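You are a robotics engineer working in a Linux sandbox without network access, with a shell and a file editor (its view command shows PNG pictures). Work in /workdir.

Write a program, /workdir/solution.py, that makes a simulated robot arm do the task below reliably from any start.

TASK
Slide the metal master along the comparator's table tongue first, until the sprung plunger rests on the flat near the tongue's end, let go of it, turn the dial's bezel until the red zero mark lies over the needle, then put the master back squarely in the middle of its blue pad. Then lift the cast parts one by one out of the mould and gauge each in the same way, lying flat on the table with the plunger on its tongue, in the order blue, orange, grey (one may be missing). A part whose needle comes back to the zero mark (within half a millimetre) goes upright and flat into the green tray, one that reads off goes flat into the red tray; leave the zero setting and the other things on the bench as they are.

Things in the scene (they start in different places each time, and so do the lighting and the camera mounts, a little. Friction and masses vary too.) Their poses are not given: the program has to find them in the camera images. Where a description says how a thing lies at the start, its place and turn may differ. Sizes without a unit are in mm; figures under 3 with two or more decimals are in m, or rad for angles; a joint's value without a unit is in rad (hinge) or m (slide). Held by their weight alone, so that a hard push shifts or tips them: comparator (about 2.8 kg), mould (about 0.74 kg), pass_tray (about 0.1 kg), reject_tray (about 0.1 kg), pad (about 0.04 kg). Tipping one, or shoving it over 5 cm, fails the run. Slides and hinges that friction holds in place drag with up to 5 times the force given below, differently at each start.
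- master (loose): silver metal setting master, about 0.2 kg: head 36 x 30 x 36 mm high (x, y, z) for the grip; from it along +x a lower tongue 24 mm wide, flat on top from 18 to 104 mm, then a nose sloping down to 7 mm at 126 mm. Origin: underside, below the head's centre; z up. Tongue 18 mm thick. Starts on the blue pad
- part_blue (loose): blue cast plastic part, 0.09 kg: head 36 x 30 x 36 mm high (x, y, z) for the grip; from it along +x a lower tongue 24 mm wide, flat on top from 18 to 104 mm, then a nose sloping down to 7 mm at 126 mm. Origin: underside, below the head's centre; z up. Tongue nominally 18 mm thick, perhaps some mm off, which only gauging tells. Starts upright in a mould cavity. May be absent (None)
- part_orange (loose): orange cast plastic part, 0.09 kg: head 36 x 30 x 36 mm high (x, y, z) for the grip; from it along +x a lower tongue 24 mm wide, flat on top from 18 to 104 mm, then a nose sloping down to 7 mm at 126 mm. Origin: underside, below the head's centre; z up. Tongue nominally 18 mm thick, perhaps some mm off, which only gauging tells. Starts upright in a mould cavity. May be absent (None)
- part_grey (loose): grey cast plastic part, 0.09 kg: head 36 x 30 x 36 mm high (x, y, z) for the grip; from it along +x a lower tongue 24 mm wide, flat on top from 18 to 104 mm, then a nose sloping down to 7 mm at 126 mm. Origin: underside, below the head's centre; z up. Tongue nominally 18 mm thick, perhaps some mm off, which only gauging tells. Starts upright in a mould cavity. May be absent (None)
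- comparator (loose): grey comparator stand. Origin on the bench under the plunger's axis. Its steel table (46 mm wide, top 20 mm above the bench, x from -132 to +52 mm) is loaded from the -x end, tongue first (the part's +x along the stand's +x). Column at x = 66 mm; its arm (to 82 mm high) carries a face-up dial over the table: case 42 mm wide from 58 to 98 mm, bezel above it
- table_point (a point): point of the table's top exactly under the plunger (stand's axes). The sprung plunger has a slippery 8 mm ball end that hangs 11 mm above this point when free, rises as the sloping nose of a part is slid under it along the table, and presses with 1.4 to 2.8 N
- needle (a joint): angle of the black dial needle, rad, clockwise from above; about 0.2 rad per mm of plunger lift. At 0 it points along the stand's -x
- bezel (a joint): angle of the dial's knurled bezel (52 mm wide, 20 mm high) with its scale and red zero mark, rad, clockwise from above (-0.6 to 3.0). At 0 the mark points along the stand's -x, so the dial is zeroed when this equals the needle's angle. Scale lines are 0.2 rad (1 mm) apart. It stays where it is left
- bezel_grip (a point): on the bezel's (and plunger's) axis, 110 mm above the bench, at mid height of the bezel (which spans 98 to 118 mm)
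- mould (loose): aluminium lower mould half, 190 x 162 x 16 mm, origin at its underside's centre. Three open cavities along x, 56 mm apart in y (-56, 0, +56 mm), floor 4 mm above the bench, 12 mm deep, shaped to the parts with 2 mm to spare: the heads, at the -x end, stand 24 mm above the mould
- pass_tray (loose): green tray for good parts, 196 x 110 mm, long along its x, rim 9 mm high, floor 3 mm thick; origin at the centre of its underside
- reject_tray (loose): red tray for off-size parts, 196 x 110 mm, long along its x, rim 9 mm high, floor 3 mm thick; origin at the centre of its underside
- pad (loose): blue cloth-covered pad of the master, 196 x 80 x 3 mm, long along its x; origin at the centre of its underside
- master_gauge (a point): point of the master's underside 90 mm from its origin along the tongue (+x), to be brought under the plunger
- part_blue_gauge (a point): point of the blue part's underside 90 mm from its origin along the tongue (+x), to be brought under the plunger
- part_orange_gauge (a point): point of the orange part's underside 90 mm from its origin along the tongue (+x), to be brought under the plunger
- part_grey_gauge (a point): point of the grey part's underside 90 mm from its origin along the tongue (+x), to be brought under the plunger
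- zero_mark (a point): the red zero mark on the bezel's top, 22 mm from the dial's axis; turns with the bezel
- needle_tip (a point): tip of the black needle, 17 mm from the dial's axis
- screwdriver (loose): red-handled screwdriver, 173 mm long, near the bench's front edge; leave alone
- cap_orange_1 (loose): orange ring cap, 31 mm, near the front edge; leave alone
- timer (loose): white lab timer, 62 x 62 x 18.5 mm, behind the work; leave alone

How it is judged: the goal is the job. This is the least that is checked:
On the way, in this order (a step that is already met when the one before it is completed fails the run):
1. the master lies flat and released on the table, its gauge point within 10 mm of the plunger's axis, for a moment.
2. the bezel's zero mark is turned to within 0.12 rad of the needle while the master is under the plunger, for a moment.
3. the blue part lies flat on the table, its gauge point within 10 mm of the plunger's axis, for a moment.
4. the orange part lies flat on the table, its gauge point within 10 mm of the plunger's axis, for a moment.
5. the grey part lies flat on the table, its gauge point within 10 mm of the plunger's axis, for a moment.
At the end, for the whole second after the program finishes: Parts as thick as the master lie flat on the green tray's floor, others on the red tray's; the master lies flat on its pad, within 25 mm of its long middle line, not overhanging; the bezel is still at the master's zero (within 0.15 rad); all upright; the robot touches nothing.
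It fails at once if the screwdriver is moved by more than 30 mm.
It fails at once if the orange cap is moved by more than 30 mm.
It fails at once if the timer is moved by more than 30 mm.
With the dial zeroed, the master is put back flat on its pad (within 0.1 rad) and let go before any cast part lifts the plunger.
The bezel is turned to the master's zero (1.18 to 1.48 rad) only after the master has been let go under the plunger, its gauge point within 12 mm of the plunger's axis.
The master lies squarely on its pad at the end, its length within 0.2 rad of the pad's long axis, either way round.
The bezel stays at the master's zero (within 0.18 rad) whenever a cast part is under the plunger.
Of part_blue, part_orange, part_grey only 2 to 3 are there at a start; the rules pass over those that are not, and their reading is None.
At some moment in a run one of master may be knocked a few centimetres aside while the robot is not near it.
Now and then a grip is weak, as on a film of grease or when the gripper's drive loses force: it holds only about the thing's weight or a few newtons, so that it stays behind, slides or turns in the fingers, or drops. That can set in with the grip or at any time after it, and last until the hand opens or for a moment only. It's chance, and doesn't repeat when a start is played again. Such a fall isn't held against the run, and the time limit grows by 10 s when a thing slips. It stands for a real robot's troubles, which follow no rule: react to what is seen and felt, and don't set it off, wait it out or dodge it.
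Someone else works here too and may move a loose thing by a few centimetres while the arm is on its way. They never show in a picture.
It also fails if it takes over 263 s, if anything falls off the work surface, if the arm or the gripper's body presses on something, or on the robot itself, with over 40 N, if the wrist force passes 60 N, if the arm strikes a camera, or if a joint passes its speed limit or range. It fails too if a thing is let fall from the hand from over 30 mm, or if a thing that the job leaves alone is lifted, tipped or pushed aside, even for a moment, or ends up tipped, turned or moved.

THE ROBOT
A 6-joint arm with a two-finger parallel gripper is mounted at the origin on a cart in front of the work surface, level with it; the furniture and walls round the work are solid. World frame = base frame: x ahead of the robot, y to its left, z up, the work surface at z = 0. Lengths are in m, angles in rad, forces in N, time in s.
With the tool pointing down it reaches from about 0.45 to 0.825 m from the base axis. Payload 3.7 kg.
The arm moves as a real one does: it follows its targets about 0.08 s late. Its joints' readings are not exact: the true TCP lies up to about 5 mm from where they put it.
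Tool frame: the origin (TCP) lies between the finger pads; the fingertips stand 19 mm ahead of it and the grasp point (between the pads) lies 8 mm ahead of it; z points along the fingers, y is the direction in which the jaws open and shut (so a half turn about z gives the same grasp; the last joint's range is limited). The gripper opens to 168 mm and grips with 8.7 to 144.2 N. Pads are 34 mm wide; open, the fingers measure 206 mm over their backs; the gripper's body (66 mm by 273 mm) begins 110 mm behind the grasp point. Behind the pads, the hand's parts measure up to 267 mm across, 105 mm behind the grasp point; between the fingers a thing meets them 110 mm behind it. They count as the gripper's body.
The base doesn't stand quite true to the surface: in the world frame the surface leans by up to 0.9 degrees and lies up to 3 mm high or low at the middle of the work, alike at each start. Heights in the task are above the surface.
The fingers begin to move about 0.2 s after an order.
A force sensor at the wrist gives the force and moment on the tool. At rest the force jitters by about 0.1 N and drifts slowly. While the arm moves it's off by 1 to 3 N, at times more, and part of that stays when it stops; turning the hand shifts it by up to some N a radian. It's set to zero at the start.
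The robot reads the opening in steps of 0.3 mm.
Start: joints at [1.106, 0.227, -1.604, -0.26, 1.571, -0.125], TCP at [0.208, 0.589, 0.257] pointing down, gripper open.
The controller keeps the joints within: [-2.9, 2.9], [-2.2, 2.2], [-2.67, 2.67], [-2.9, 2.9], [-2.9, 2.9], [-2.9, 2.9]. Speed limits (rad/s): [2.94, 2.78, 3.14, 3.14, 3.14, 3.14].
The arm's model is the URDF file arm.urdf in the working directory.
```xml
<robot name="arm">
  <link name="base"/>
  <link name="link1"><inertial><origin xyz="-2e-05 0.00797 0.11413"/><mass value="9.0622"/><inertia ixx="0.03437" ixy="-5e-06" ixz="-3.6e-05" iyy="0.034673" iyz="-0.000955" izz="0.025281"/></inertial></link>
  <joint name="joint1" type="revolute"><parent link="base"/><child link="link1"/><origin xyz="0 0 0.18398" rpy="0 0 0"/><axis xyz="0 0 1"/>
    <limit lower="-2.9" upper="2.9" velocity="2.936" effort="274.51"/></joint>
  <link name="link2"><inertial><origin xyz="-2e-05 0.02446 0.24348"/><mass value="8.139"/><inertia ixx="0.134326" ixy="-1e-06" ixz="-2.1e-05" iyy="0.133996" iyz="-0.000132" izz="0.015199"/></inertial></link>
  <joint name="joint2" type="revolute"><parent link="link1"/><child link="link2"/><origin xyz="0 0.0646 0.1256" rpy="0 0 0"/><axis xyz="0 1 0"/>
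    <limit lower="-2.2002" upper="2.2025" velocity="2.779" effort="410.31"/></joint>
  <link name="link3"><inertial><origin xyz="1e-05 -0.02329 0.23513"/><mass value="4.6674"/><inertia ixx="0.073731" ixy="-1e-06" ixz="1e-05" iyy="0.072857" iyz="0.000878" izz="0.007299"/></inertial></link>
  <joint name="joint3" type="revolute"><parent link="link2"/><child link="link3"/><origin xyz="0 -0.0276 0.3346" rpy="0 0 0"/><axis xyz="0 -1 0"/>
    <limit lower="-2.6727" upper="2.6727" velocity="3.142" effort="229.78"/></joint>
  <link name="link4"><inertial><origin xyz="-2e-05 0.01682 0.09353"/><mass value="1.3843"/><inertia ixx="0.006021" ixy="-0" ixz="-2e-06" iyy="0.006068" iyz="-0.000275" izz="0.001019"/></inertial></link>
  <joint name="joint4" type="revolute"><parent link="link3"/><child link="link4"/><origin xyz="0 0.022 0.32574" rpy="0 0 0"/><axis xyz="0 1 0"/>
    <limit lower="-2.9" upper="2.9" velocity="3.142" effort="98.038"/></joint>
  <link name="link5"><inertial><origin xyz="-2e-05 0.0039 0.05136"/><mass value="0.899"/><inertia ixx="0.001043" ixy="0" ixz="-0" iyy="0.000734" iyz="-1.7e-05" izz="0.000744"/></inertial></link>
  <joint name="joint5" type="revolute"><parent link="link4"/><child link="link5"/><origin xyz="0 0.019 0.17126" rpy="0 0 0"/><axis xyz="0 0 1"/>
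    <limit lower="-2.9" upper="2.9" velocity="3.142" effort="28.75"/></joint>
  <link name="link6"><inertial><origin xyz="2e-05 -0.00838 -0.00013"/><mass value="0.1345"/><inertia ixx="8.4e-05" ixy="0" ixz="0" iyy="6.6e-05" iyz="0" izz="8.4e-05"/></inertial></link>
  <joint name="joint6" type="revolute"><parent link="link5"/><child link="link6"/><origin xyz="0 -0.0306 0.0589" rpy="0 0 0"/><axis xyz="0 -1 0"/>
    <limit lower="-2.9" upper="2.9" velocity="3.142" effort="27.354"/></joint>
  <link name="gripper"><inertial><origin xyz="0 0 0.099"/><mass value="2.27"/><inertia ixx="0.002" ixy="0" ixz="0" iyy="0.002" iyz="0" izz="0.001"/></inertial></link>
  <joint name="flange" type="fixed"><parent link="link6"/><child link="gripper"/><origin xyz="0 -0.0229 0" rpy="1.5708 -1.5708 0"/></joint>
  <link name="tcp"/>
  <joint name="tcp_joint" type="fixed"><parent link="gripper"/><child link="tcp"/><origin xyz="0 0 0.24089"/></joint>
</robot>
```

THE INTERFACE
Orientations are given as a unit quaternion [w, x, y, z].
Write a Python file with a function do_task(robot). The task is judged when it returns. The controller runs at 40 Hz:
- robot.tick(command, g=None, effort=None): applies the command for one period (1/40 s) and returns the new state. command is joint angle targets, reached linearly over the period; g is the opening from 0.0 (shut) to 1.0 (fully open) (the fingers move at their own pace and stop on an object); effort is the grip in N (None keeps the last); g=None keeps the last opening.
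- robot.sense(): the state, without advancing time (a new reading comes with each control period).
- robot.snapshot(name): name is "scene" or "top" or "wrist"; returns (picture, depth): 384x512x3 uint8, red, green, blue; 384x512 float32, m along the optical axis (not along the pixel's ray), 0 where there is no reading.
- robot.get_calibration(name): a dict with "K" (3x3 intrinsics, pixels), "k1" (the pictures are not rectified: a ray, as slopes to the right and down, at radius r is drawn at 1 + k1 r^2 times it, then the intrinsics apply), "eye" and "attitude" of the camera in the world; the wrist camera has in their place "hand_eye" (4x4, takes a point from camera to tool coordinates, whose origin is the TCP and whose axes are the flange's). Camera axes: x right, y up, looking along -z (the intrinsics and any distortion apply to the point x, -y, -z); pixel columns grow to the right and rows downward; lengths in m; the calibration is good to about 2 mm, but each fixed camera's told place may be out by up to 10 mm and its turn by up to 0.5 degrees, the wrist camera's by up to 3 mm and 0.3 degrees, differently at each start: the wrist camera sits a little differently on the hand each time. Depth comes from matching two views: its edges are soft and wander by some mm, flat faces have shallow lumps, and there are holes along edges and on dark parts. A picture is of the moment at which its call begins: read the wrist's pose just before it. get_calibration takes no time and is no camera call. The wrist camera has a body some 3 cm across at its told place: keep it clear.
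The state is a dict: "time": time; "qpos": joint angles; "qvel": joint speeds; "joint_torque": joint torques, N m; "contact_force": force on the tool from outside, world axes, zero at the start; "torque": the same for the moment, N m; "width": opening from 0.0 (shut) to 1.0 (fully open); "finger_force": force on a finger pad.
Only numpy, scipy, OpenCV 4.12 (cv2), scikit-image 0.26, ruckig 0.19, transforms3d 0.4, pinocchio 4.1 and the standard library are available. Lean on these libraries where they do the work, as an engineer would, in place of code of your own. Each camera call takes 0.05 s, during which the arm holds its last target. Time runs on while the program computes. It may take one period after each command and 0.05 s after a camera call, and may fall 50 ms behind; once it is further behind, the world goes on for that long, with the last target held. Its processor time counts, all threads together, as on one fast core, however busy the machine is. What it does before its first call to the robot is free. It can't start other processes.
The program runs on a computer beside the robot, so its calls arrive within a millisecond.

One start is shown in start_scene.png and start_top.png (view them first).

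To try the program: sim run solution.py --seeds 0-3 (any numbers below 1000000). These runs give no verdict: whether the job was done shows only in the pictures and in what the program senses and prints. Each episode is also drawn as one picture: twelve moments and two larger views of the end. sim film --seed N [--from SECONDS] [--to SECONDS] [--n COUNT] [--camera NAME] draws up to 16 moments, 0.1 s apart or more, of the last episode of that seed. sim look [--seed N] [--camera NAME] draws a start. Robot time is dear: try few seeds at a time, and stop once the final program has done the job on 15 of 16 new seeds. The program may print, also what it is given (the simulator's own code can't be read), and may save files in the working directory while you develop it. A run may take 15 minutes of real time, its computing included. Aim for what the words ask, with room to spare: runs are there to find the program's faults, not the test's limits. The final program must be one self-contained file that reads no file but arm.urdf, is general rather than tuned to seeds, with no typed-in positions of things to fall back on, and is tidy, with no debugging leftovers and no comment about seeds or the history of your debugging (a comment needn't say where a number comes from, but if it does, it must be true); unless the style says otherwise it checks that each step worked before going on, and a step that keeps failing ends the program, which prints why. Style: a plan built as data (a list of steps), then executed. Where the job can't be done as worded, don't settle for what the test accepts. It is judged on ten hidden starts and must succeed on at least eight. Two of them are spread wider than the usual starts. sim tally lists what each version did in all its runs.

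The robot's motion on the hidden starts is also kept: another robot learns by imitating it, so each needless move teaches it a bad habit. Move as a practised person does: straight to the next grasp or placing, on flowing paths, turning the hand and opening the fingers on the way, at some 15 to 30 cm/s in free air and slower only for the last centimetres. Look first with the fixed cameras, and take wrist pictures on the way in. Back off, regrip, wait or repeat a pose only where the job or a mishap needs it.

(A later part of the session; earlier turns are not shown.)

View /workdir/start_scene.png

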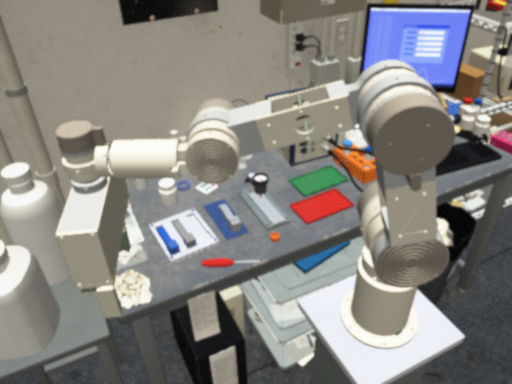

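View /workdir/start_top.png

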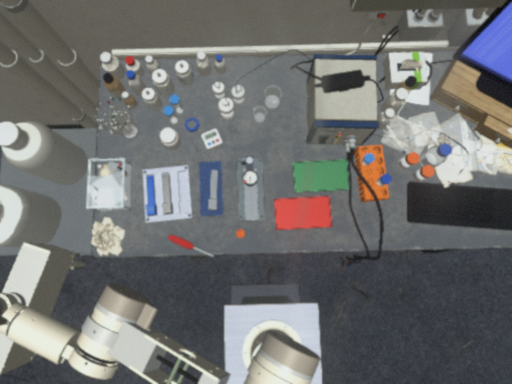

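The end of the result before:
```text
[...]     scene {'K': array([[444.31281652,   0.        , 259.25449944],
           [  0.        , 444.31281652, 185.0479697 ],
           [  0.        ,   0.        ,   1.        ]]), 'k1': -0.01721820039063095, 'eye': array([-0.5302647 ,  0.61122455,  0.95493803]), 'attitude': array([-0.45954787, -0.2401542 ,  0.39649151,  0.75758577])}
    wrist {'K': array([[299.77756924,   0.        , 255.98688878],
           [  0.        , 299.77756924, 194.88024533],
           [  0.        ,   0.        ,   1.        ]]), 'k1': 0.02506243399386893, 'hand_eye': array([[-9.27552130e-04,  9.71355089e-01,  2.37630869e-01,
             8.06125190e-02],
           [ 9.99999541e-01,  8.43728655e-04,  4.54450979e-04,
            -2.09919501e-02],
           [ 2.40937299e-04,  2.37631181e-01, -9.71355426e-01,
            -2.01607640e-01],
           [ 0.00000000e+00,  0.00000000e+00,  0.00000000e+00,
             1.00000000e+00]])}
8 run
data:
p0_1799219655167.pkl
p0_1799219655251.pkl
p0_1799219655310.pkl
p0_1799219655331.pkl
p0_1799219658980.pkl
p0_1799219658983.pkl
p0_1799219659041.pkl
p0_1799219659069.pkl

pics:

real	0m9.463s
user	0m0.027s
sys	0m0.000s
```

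```bash
cd /workdir; cat > dev/ortho.py <<'E'
import numpy as np, cv2, pickle, glob
from transforms3d.quaternions import quat2mat
def proj(cal,P):
    R=quat2mat(cal['attitude']); c=(P-cal['eye'])@R
    x=c[...,0]/-c[...,2]; y=c[...,1]/c[...,2]
    s=1+cal['k1']*(x*x+y*y);K=cal['K']
    return (K[0,0]*x*s+K[0,2]).astype('f4'),(K[1,1]*y*s+K[1,2]).astype('f4')
ims=[]
for f in sorted(glob.glob('data/p0_*')):
    d=pickle.load(open(f,'rb'))
    X,Y=np.meshgrid(np.arange(.9,.38,-.001),np.arange(.6,-.4,-.001),indexing='ij')
    u,v=proj(d['top_cal'],np.stack([X,Y,0*X],-1))
    im=cv2.remap(d['top'][0],u,v,cv2.INTER_CUBIC)
    cv2.putText(im,str(d['top_cal']['eye'].round(3)),(5,20),0,.6,(255,255,0),2)
    ims.append(im)
cv2.imwrite('o.png',np.vstack([np.hstack(ims[i:i+2]) for i in range(0,8,2)])[...,::-1])
E
python dev/ortho.py
```

View /workdir/o.png

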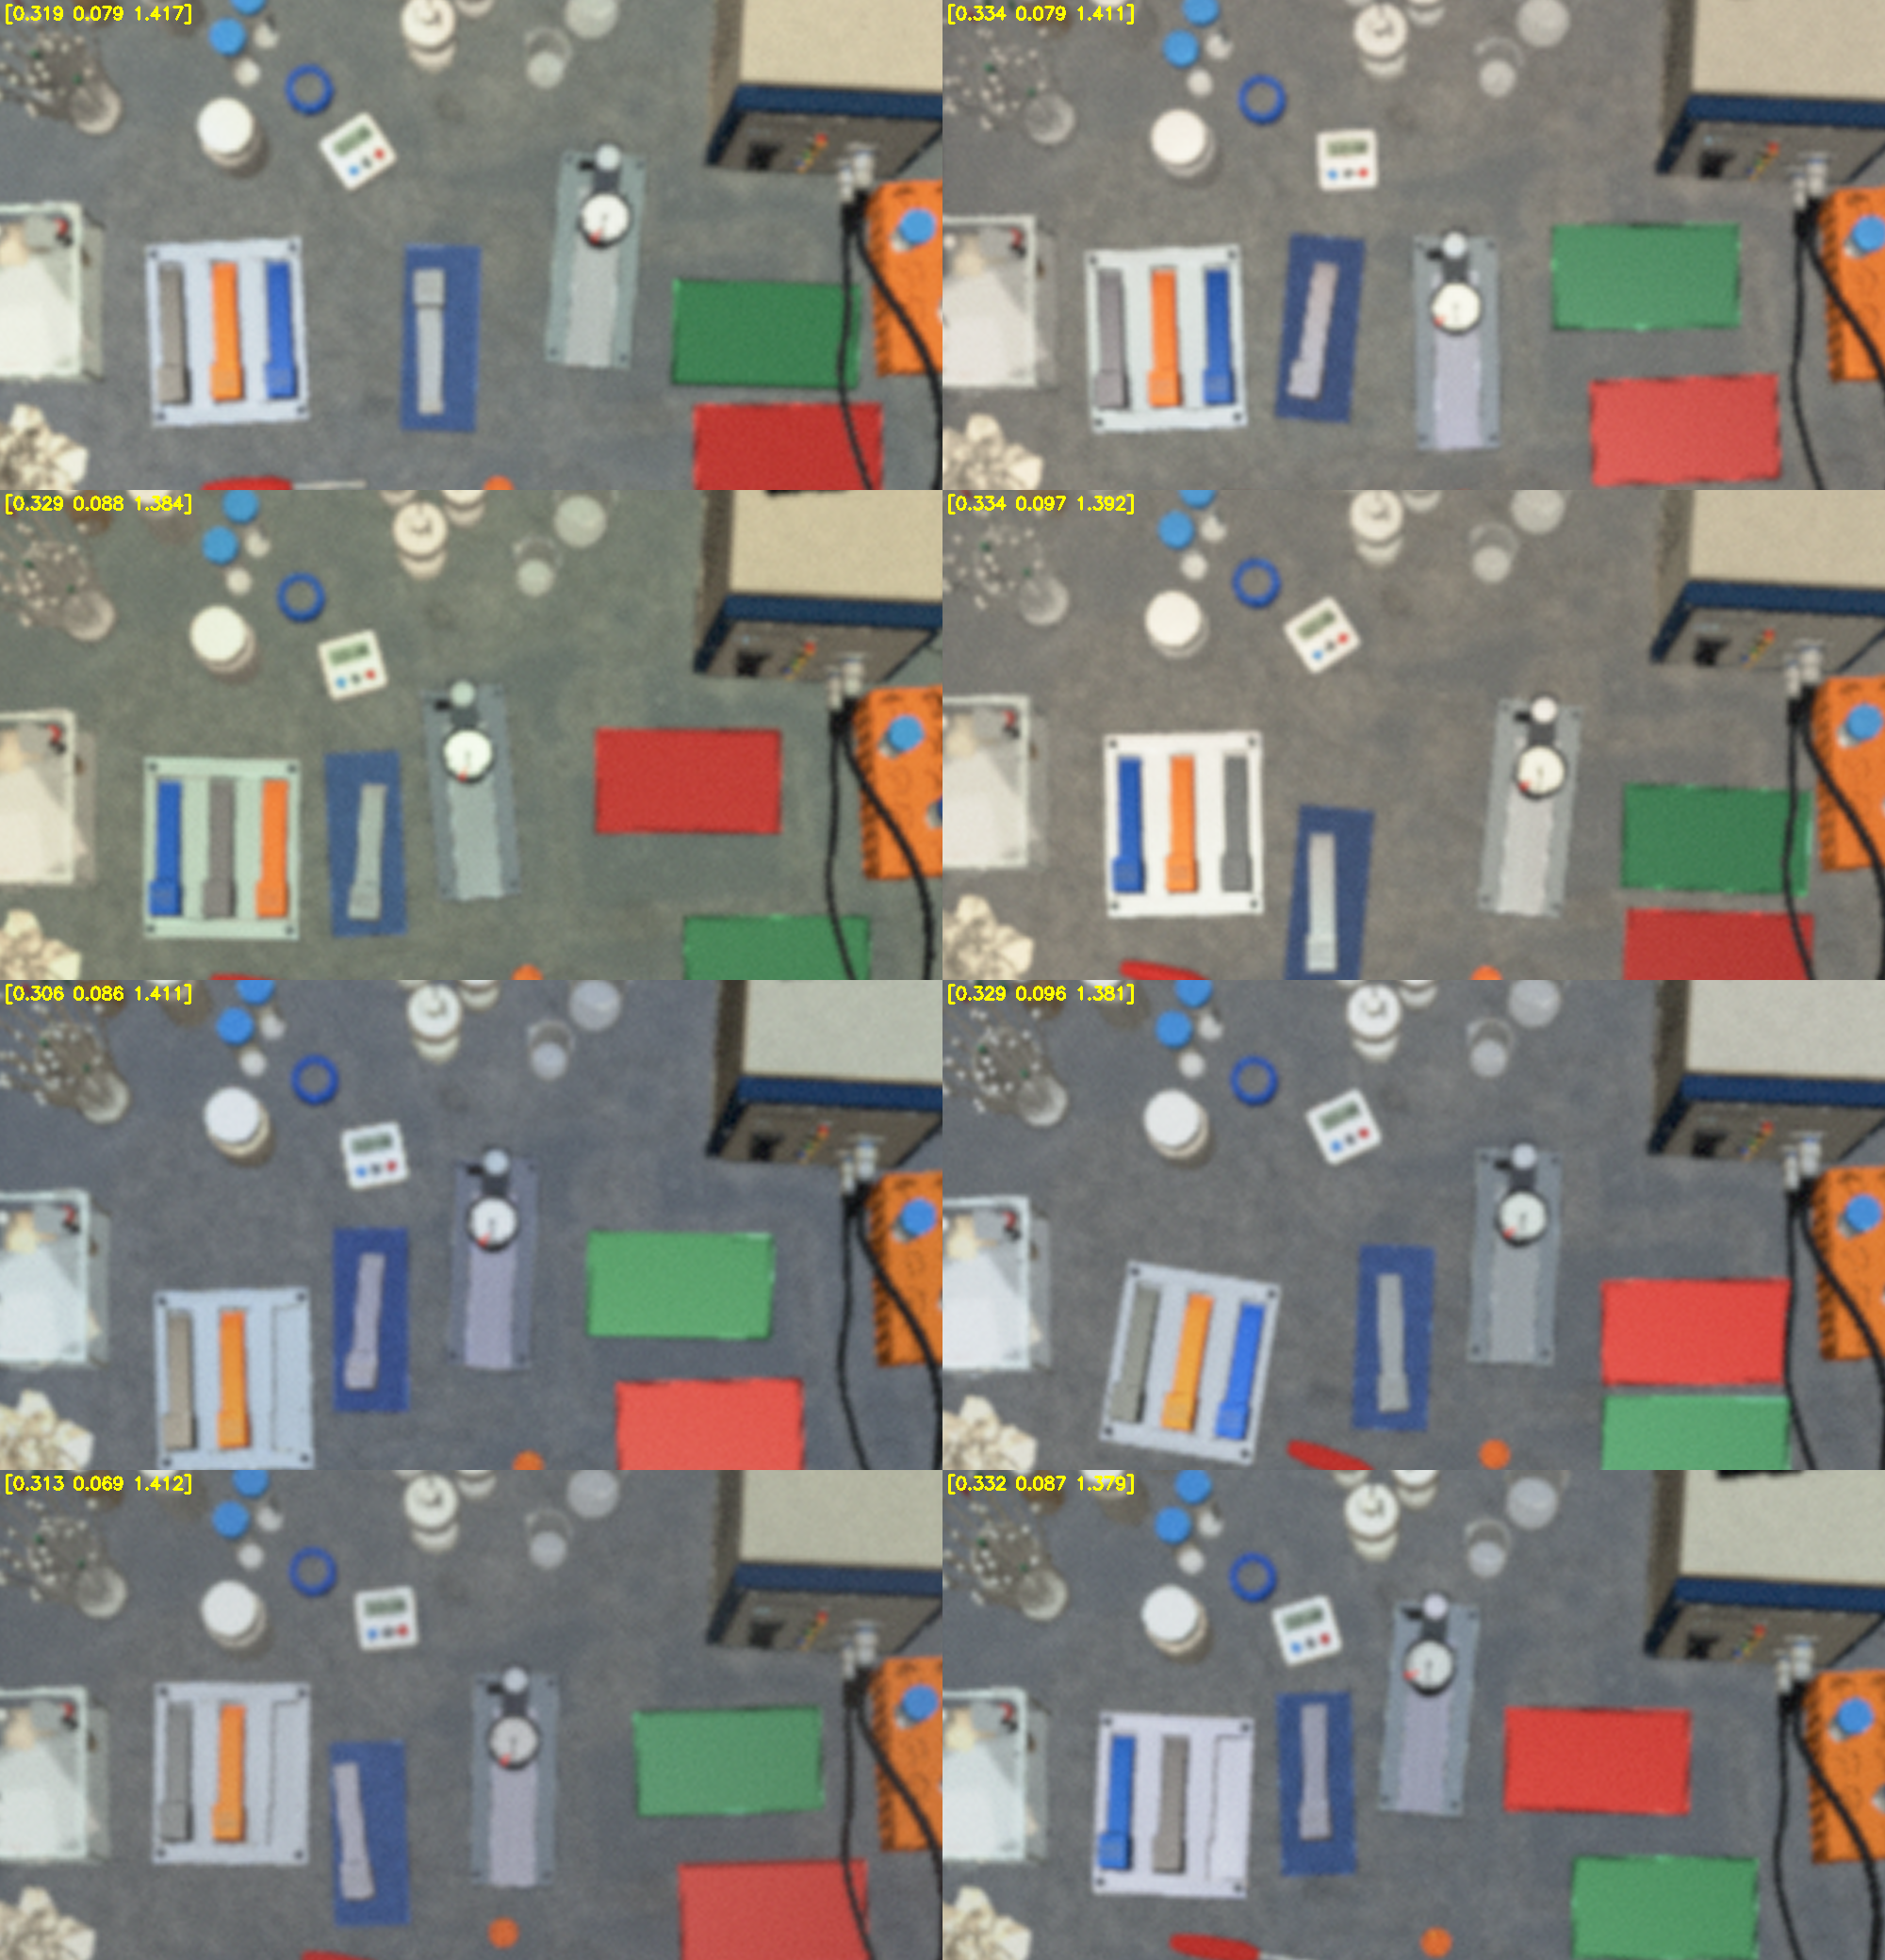

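```bash
cd /workdir; cat > dev/h.py <<'E'
import numpy as np, cv2, pickle, glob
from transforms3d.quaternions import quat2mat
def cloud(cal,D,R,e):
    K=cal['K'];v,u=np.mgrid[:384,:512]
    x=(u-K[0,2])/K[0,0];y=(v-K[1,2])/K[1,1]
    s=np.ones_like(x)
    for _ in range(4): s=1+cal['k1']*(x*x+y*y)/s/s
    return np.stack([x/s*D,-y/s*D,-D],-1)@R.T+e
ims=[]
for f in sorted(glob.glob('data/p0_*'))[:2]:
    d=pickle.load(open(f,'rb'))
    for n in ['top','scene']:
        c=d[n+'_cal'];P=cloud(c,d[n][1],quat2mat(c['attitude']),c['eye'])
        h=cv2.applyColorMap(np.clip((P[...,2]+.02)/.15*255,0,255).astype('u1'),cv2.COLORMAP_TURBO);h[d[n][1]==0]=0
        im=d[n][0][...,::-1]
        ims.append(np.hstack([cv2.resize(a[100:280,80:420],None,fx=3,fy=3,interpolation=0) for a in (im,h)]))
cv2.imwrite('o.png',np.vstack(ims))
E
python dev/h.py
```

View /workdir/o.png

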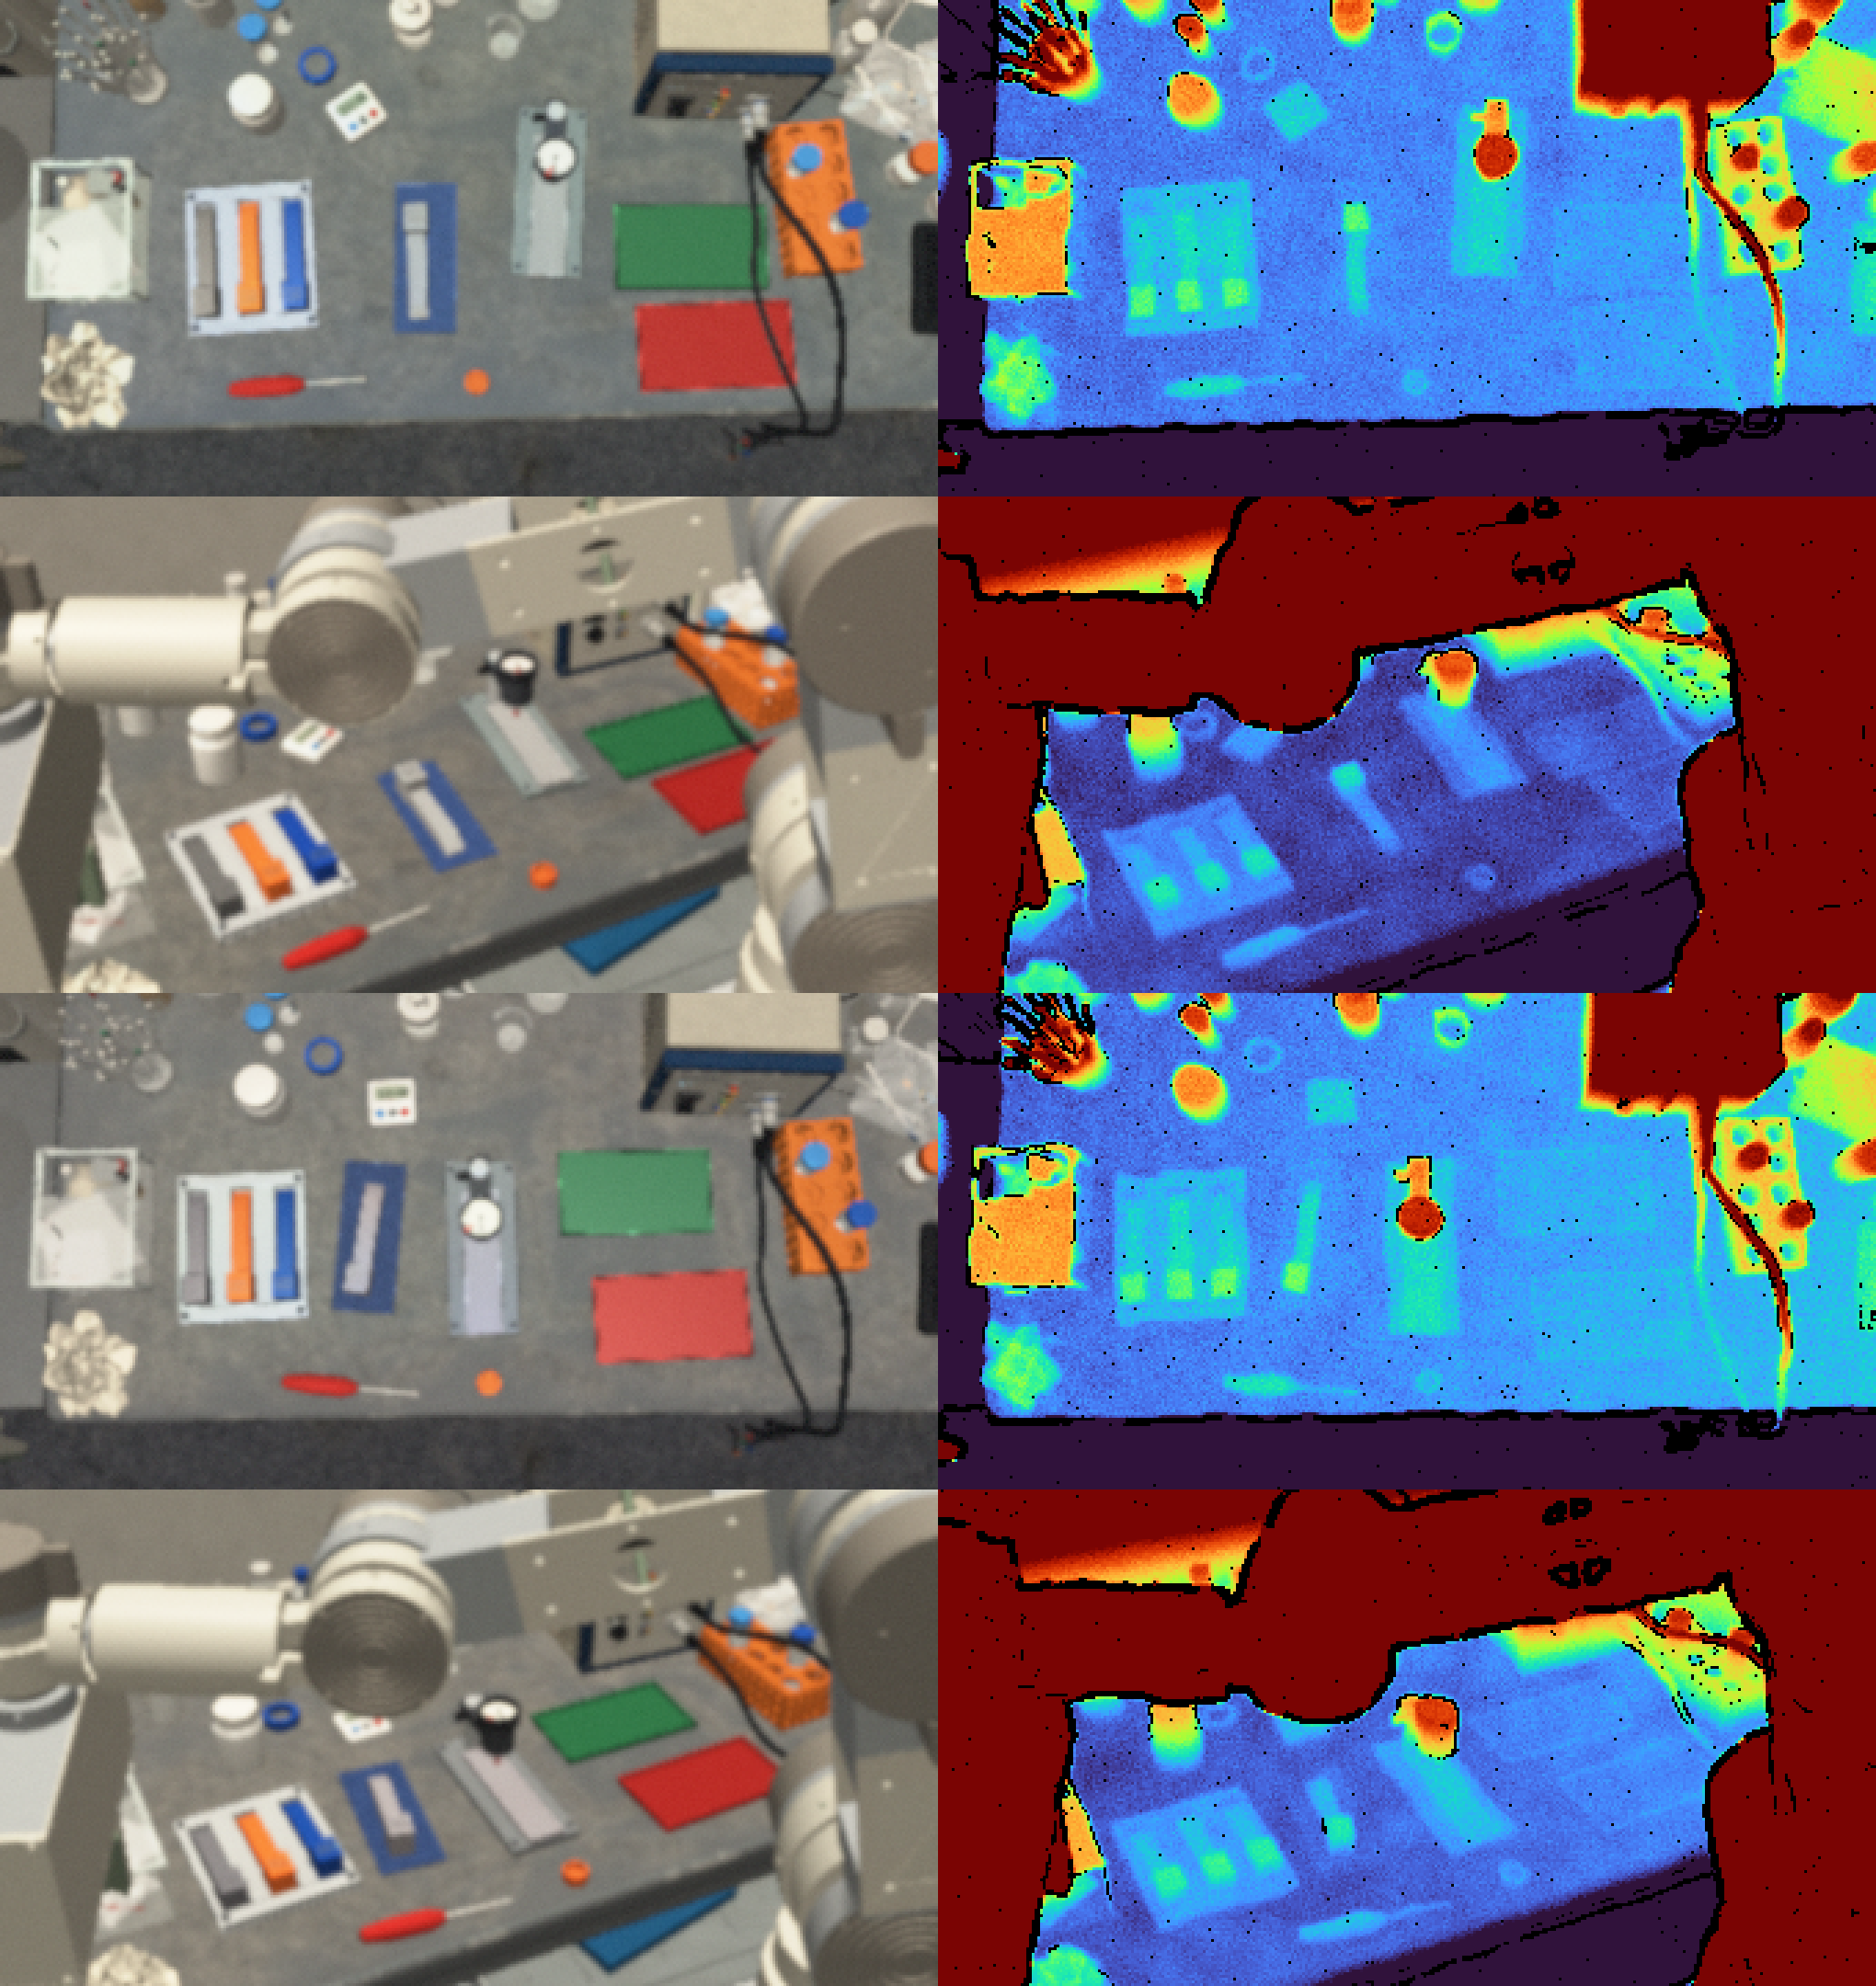

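```bash
cd /workdir; cat > dev/k.py <<'E'
import pinocchio as pin, numpy as np
np.set_printoptions(precision=3,suppress=True)
m=pin.buildModelFromUrdf('arm.urdf');d=m.createData()
for q in ([1.106,0.227,-1.604,-0.26,1.571,-0.125],[0,0.227,-1.604,-0.26,1.571,0]):
    pin.framesForwardKinematics(m,d,np.array(q));print(d.oMf[m.getFrameId('tcp')].homogeneous)
    for i in range(1,7):print(d.oMi[i].translation)
E
python dev/k.py; sed -i '/print/d' dev/probe0.py; mkdir data/a; mv data/p0_* data/a; sim run dev/probe0.py --seeds 8-31 | tail -3
cat > dev/ortho.py <<'E'
import numpy as np, cv2, pickle, glob
from transforms3d.quaternions import quat2mat
def proj(cal,P):
    R=quat2mat(cal['attitude']); c=(P-cal['eye'])@R
    x=c[...,0]/-c[...,2]; y=c[...,1]/c[...,2]
    s=1+cal['k1']*(x*x+y*y);K=cal['K']
    return (K[0,0]*x*s+K[0,2]).astype('f4'),(K[1,1]*y*s+K[1,2]).astype('f4')
ims=[]
for f in sorted(glob.glob('data/p0_*')):
    d=pickle.load(open(f,'rb'))
    X,Y=np.meshgrid(np.arange(.85,.29,-.002),np.arange(.56,-.4,-.002),indexing='ij')
    u,v=proj(d['top_cal'],np.stack([X,Y,0*X],-1))
    im=cv2.remap(d['top'][0],u,v,cv2.INTER_CUBIC)
    cv2.putText(im,str(d['top_cal']['eye'].round(3)),(5,20),0,.5,(255,255,0),1)
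    ims.append(im)
cv2.imwrite('o.png',np.vstack([np.hstack(ims[i:i+4]) for i in range(0,24,4)])[...,::-1])
E
python dev/ortho.py
```

View /workdir/o.png

```text
[[ 0.333  0.943 -0.     0.208]
 [ 0.943 -0.333 -0.     0.589]
 [-0.    -0.    -1.     0.257]
 [ 0.     0.     0.     1.   ]]
[0.    0.    0.184]
[-0.058  0.029  0.31 ]
[0.001 0.084 0.636]
[0.122 0.375 0.552]
[0.182 0.537 0.552]
[0.208 0.589 0.521]
[[ 1.    -0.    -0.     0.62 ]
 [-0.    -1.     0.     0.078]
 [-0.    -0.    -1.     0.257]
 [ 0.     0.     0.     1.   ]]
[0.    0.    0.184]
[0.    0.065 0.31 ]
[0.075 0.037 0.636]
[0.39  0.059 0.552]
[0.561 0.078 0.552]
[0.62  0.078 0.521]
seed 31: ran (1.45 s)
  peaks (forces smoothed over 0.04 s; joint_speed as a share of its limit): {'wrist_N': 0.03, 'joint_speed': 0.0}
24 run
```

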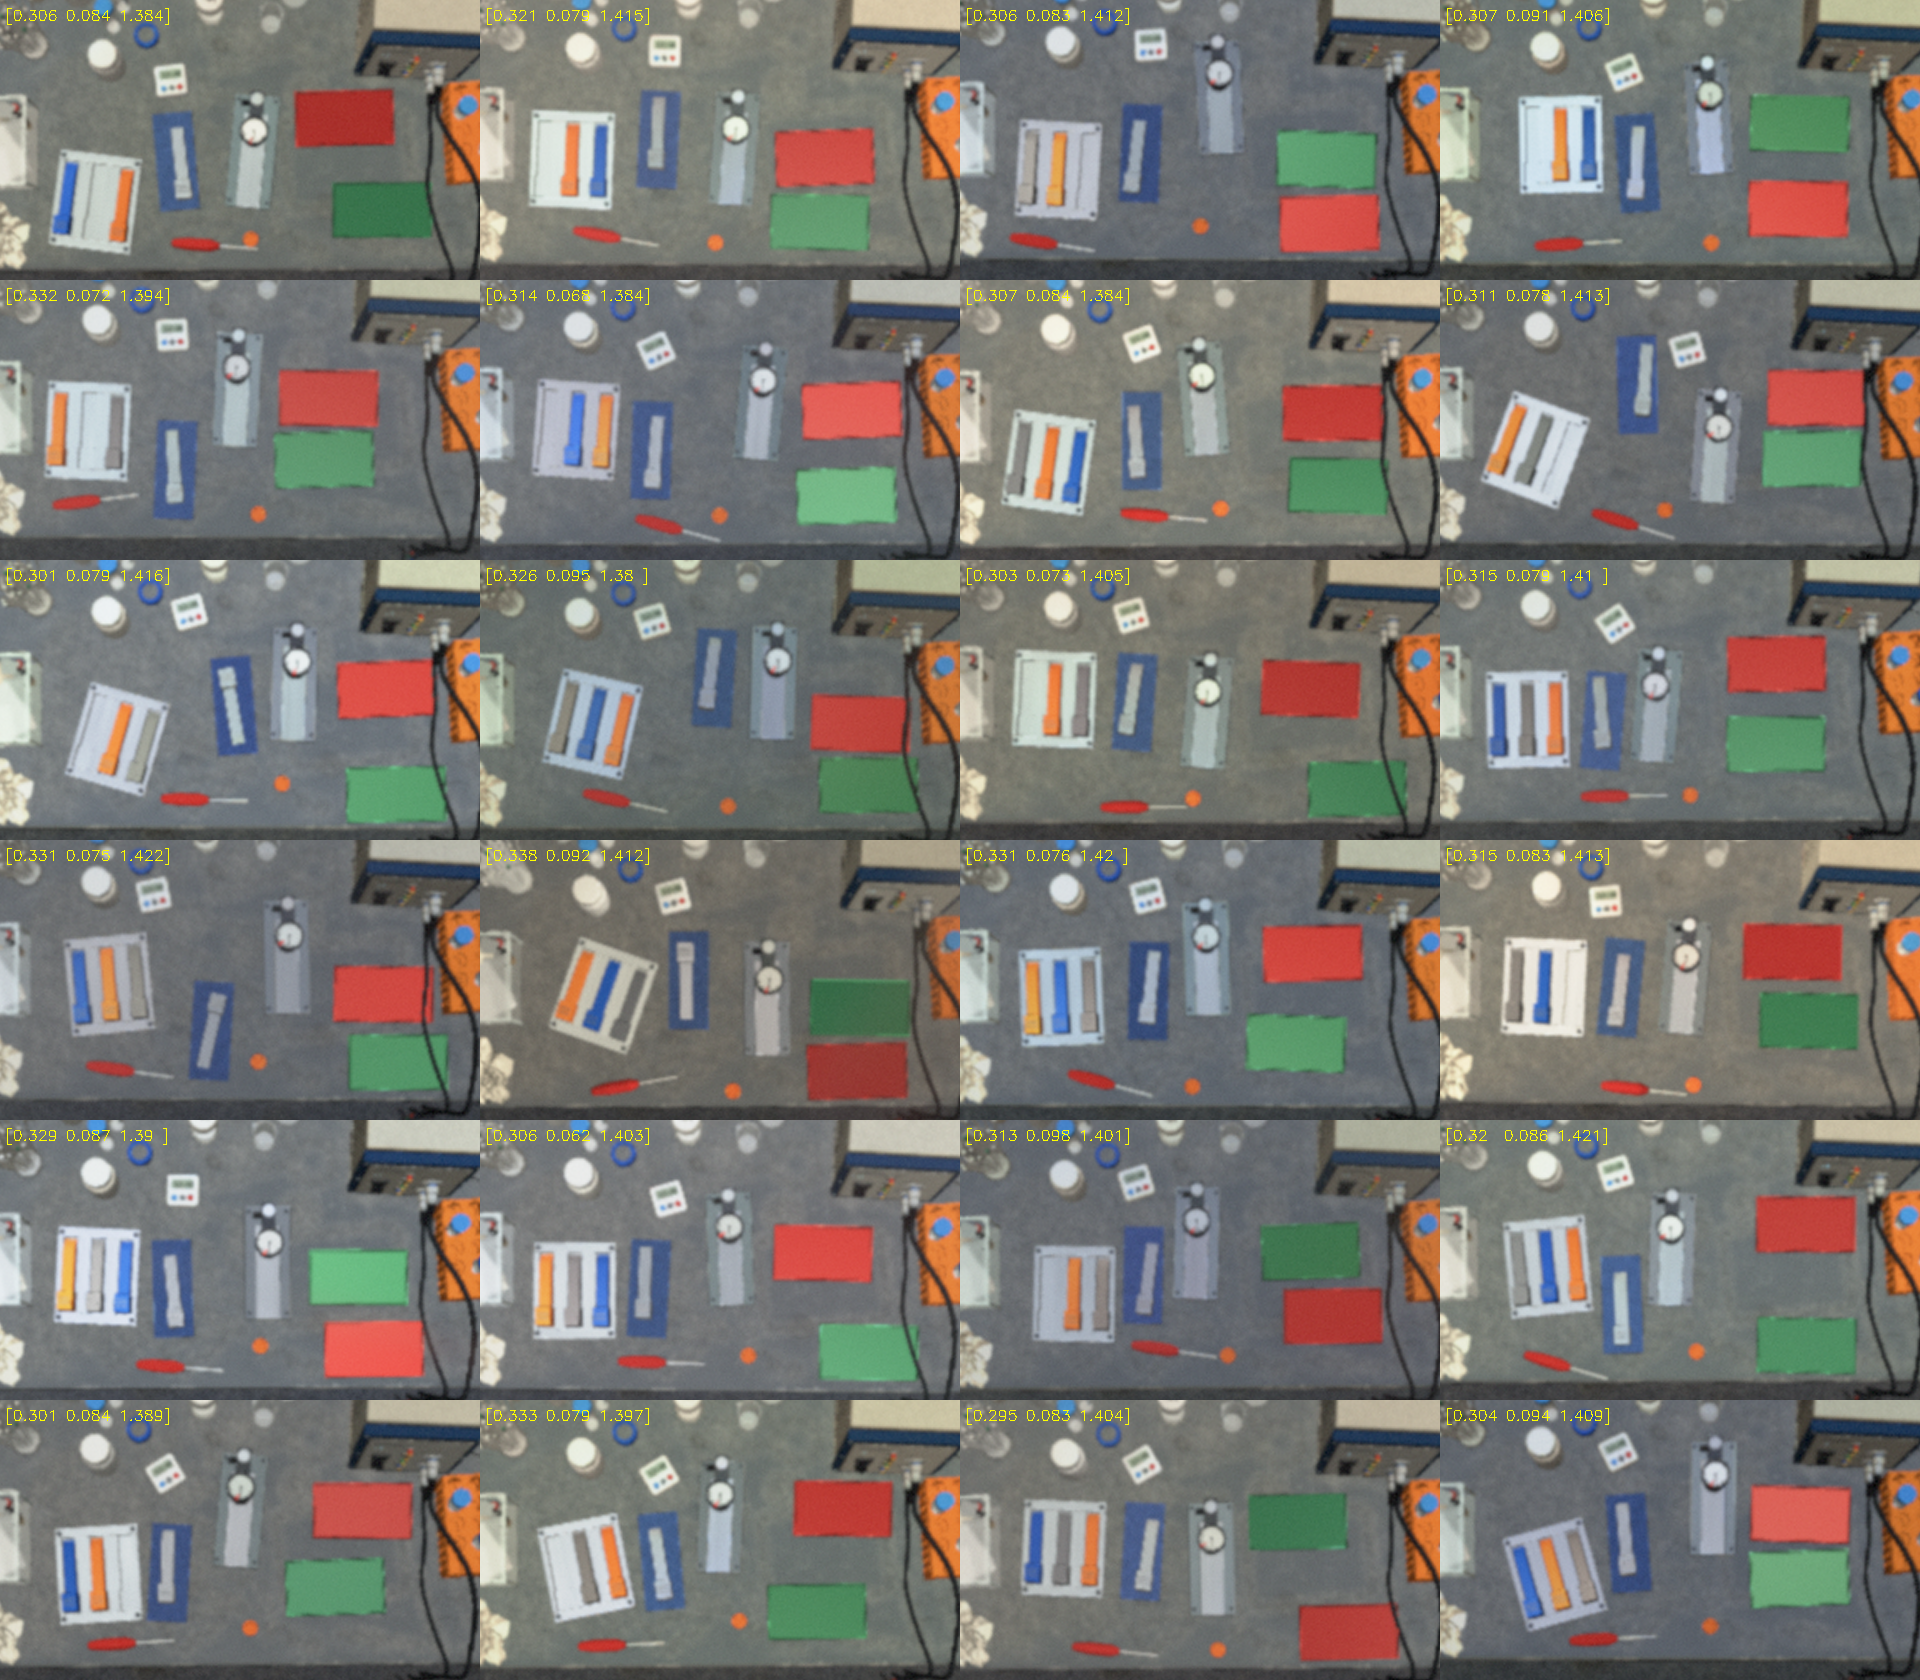

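```bash
cd /workdir; mv data/a/* data/; cat > dev/base.py <<'E'
import numpy as np, cv2, pinocchio as pin, pickle, time
from transforms3d.quaternions import quat2mat
cv2.setNumThreads(1)
M=pin.buildModelFromUrdf('arm.urdf');D=M.createData();TCP=M.getFrameId('tcp')
def fk(q):
    pin.framesForwardKinematics(M,D,np.asarray(q));return D.oMf[TCP].homogeneous.copy()
def pose(p):
    c,s=np.cos(p[3]),np.sin(p[3]);T=np.eye(4);T[:3,:3]=[[c,s,0],[s,-c,0],[0,0,-1]];T[:3,3]=p[:3];return T
def ik(T,q):
    T=pin.SE3(T);q=q.copy()
    for _ in range(20):
        pin.framesForwardKinematics(M,D,q);e=pin.log6(D.oMf[TCP].actInv(T)).vector
        if np.abs(e).max()<1e-6:break
        q+=np.linalg.solve(pin.computeFrameJacobian(M,D,q,TCP),e)
    return q
class View:
    def __init__(s,rgb,depth,cal,T=None):
        s.rgb,s.depth,s.K,s.k1=rgb,depth,cal['K'],cal['k1']
        if 'eye' in cal:
            s.T=np.eye(4);s.T[:3,:3]=quat2mat(cal['attitude']);s.T[:3,3]=cal['eye']
        else: s.T=T@cal['hand_eye']
    def cloud(s):
        K=s.K;v,u=np.mgrid[:384,:512]
        x=(u-K[0,2])/K[0,0];y=(v-K[1,2])/K[1,1];k=np.ones_like(x)
        for _ in range(4): k=1+s.k1*(x*x+y*y)/k/k
        d=np.where(s.depth>0,s.depth,np.nan)
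        return np.stack([x/k*d,-y/k*d,-d],-1)@s.T[:3,:3].T+s.T[:3,3]
    def proj(s,P):
        c=(P-s.T[:3,3])@s.T[:3,:3];x=c[...,0]/-c[...,2]; y=c[...,1]/c[...,2]
        k=1+s.k1*(x*x+y*y);K=s.K
        return np.stack([K[0,0]*x*k+K[0,2],K[1,1]*y*k+K[1,2]],-1).astype('f4')
    def ortho(s,c,z,half=.15,res=.0005):
        X,Y=np.meshgrid(c[0]-np.arange(-half,half,res),c[1]-np.arange(-half,half,res),indexing='ij')
        return cv2.remap(s.rgb,s.proj(np.stack([X,Y,0*X+z],-1)),None,cv2.INTER_CUBIC)
def plane(P):
    P=P[np.isfinite(P[:,2])&(np.abs(P[:,2])<.03)];A=np.c_[P[:,0]-.55,P[:,1]-.1,np.ones(len(P))];k=np.ones(len(P),bool)
    for t in (.01,.006,.004,.003,.003,.002,.002):
        c=np.linalg.lstsq(A[k],P[k,2],rcond=None)[0];k=np.abs(A@c-P[:,2])<t
    return c
E
cat > dev/t.py <<'E'
import sys;sys.path.insert(0,'dev')
from base import *
import glob
np.set_printoptions(precision=4,suppress=True)
C=[]
for f in sorted(glob.glob('data/p0_*')):
    d=pickle.load(open(f,'rb'));r=[]
    for n in ('top','scene'):
        P=View(*d[n],d[n+'_cal']).cloud().reshape(-1,3);P=P[(P[:,0]>.36)&(P[:,0]<.85)&(P[:,1]>-.3)&(P[:,1]<.5)]
        r+=list(plane(P))
    C.append(r)
print(np.mean(C,0),np.std(C,0))
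d=pickle.load(open(sorted(glob.glob('data/p0_*'))[0],'rb'))
cv2.imwrite('o.png',cv2.resize(np.hstack([d['wrist'][0][...,::-1],cv2.applyColorMap(np.clip(d['wrist'][1]*800,0,255).astype('u1'),cv2.COLORMAP_TURBO)]),None,fx=1.8,fy=1.8))
E
python dev/t.py
cat > dev/probe1.py <<'E'
exec(open('dev/base.py').read())
def do_task(robot):
    s=robot.sense();q=s['qpos'].copy();T=fk(q);cur=np.r_[T[:3,3],np.arctan2(T[1,0],T[0,0])];out=[];log=[]
    cal=robot.get_calibration('wrist')
    def snap():
        s=robot.sense();out.append((s,robot.snapshot('wrist'),cal))
    def go(p,g=None,mid=False):
        nonlocal q,cur
        p=np.array(p,float);n=int(40*max(.6,np.linalg.norm(p[:3]-cur[:3])/.2,abs(p[3]-cur[3])/1))
        for i in range(1,n+8):
            t=min(1,i/n);q=ik(pose(cur+(p-cur)*t**3*(10-15*t+6*t*t)),q);s=robot.tick(q,g);log.append((q,s))
            if mid and i==n//2:snap()
        cur=p;snap()
    go([.5,.38,.2,0],.6);go([.48,.36,.12,0],.25)
    go([.48,.36,.075,0],.22);go([.44,.2,.14,0],.3,True);go([.44,.2,.08,0],.3)
    go([.45,-.04,.1,-.05],.2);go([.5,-.04,.07,-.05],0.1);go([.5,-.04,.18,0],.4);go([.59,-.04,.17,.8],.4);go([.59,-.04,.15,0],.4)
    go([.5,-.15,.12,-1.57],.2);go([.45,0,.12,0],.2);go([.405,0,.07,0],.2);go([.405,0,.07,1.57],.2)
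    pickle.dump((out,log),open('data/p1.pkl','wb'))
E
sim run dev/probe1.py --seeds 0
```

View /workdir/o.png

```text
[-0.005  -0.0129  0.0003 -0.0052 -0.01   -0.0019] [0.0036 0.0038 0.0052 0.004  0.0039 0.006 ]
seed 0: ran (18.22 s)
  peaks (forces smoothed over 0.04 s; joint_speed as a share of its limit): {'wrist_N': 56.65, 'joint_speed': 0.6}
seed 0 drawn, picture: /workdir/pics/film_33_0.png
1 run
```

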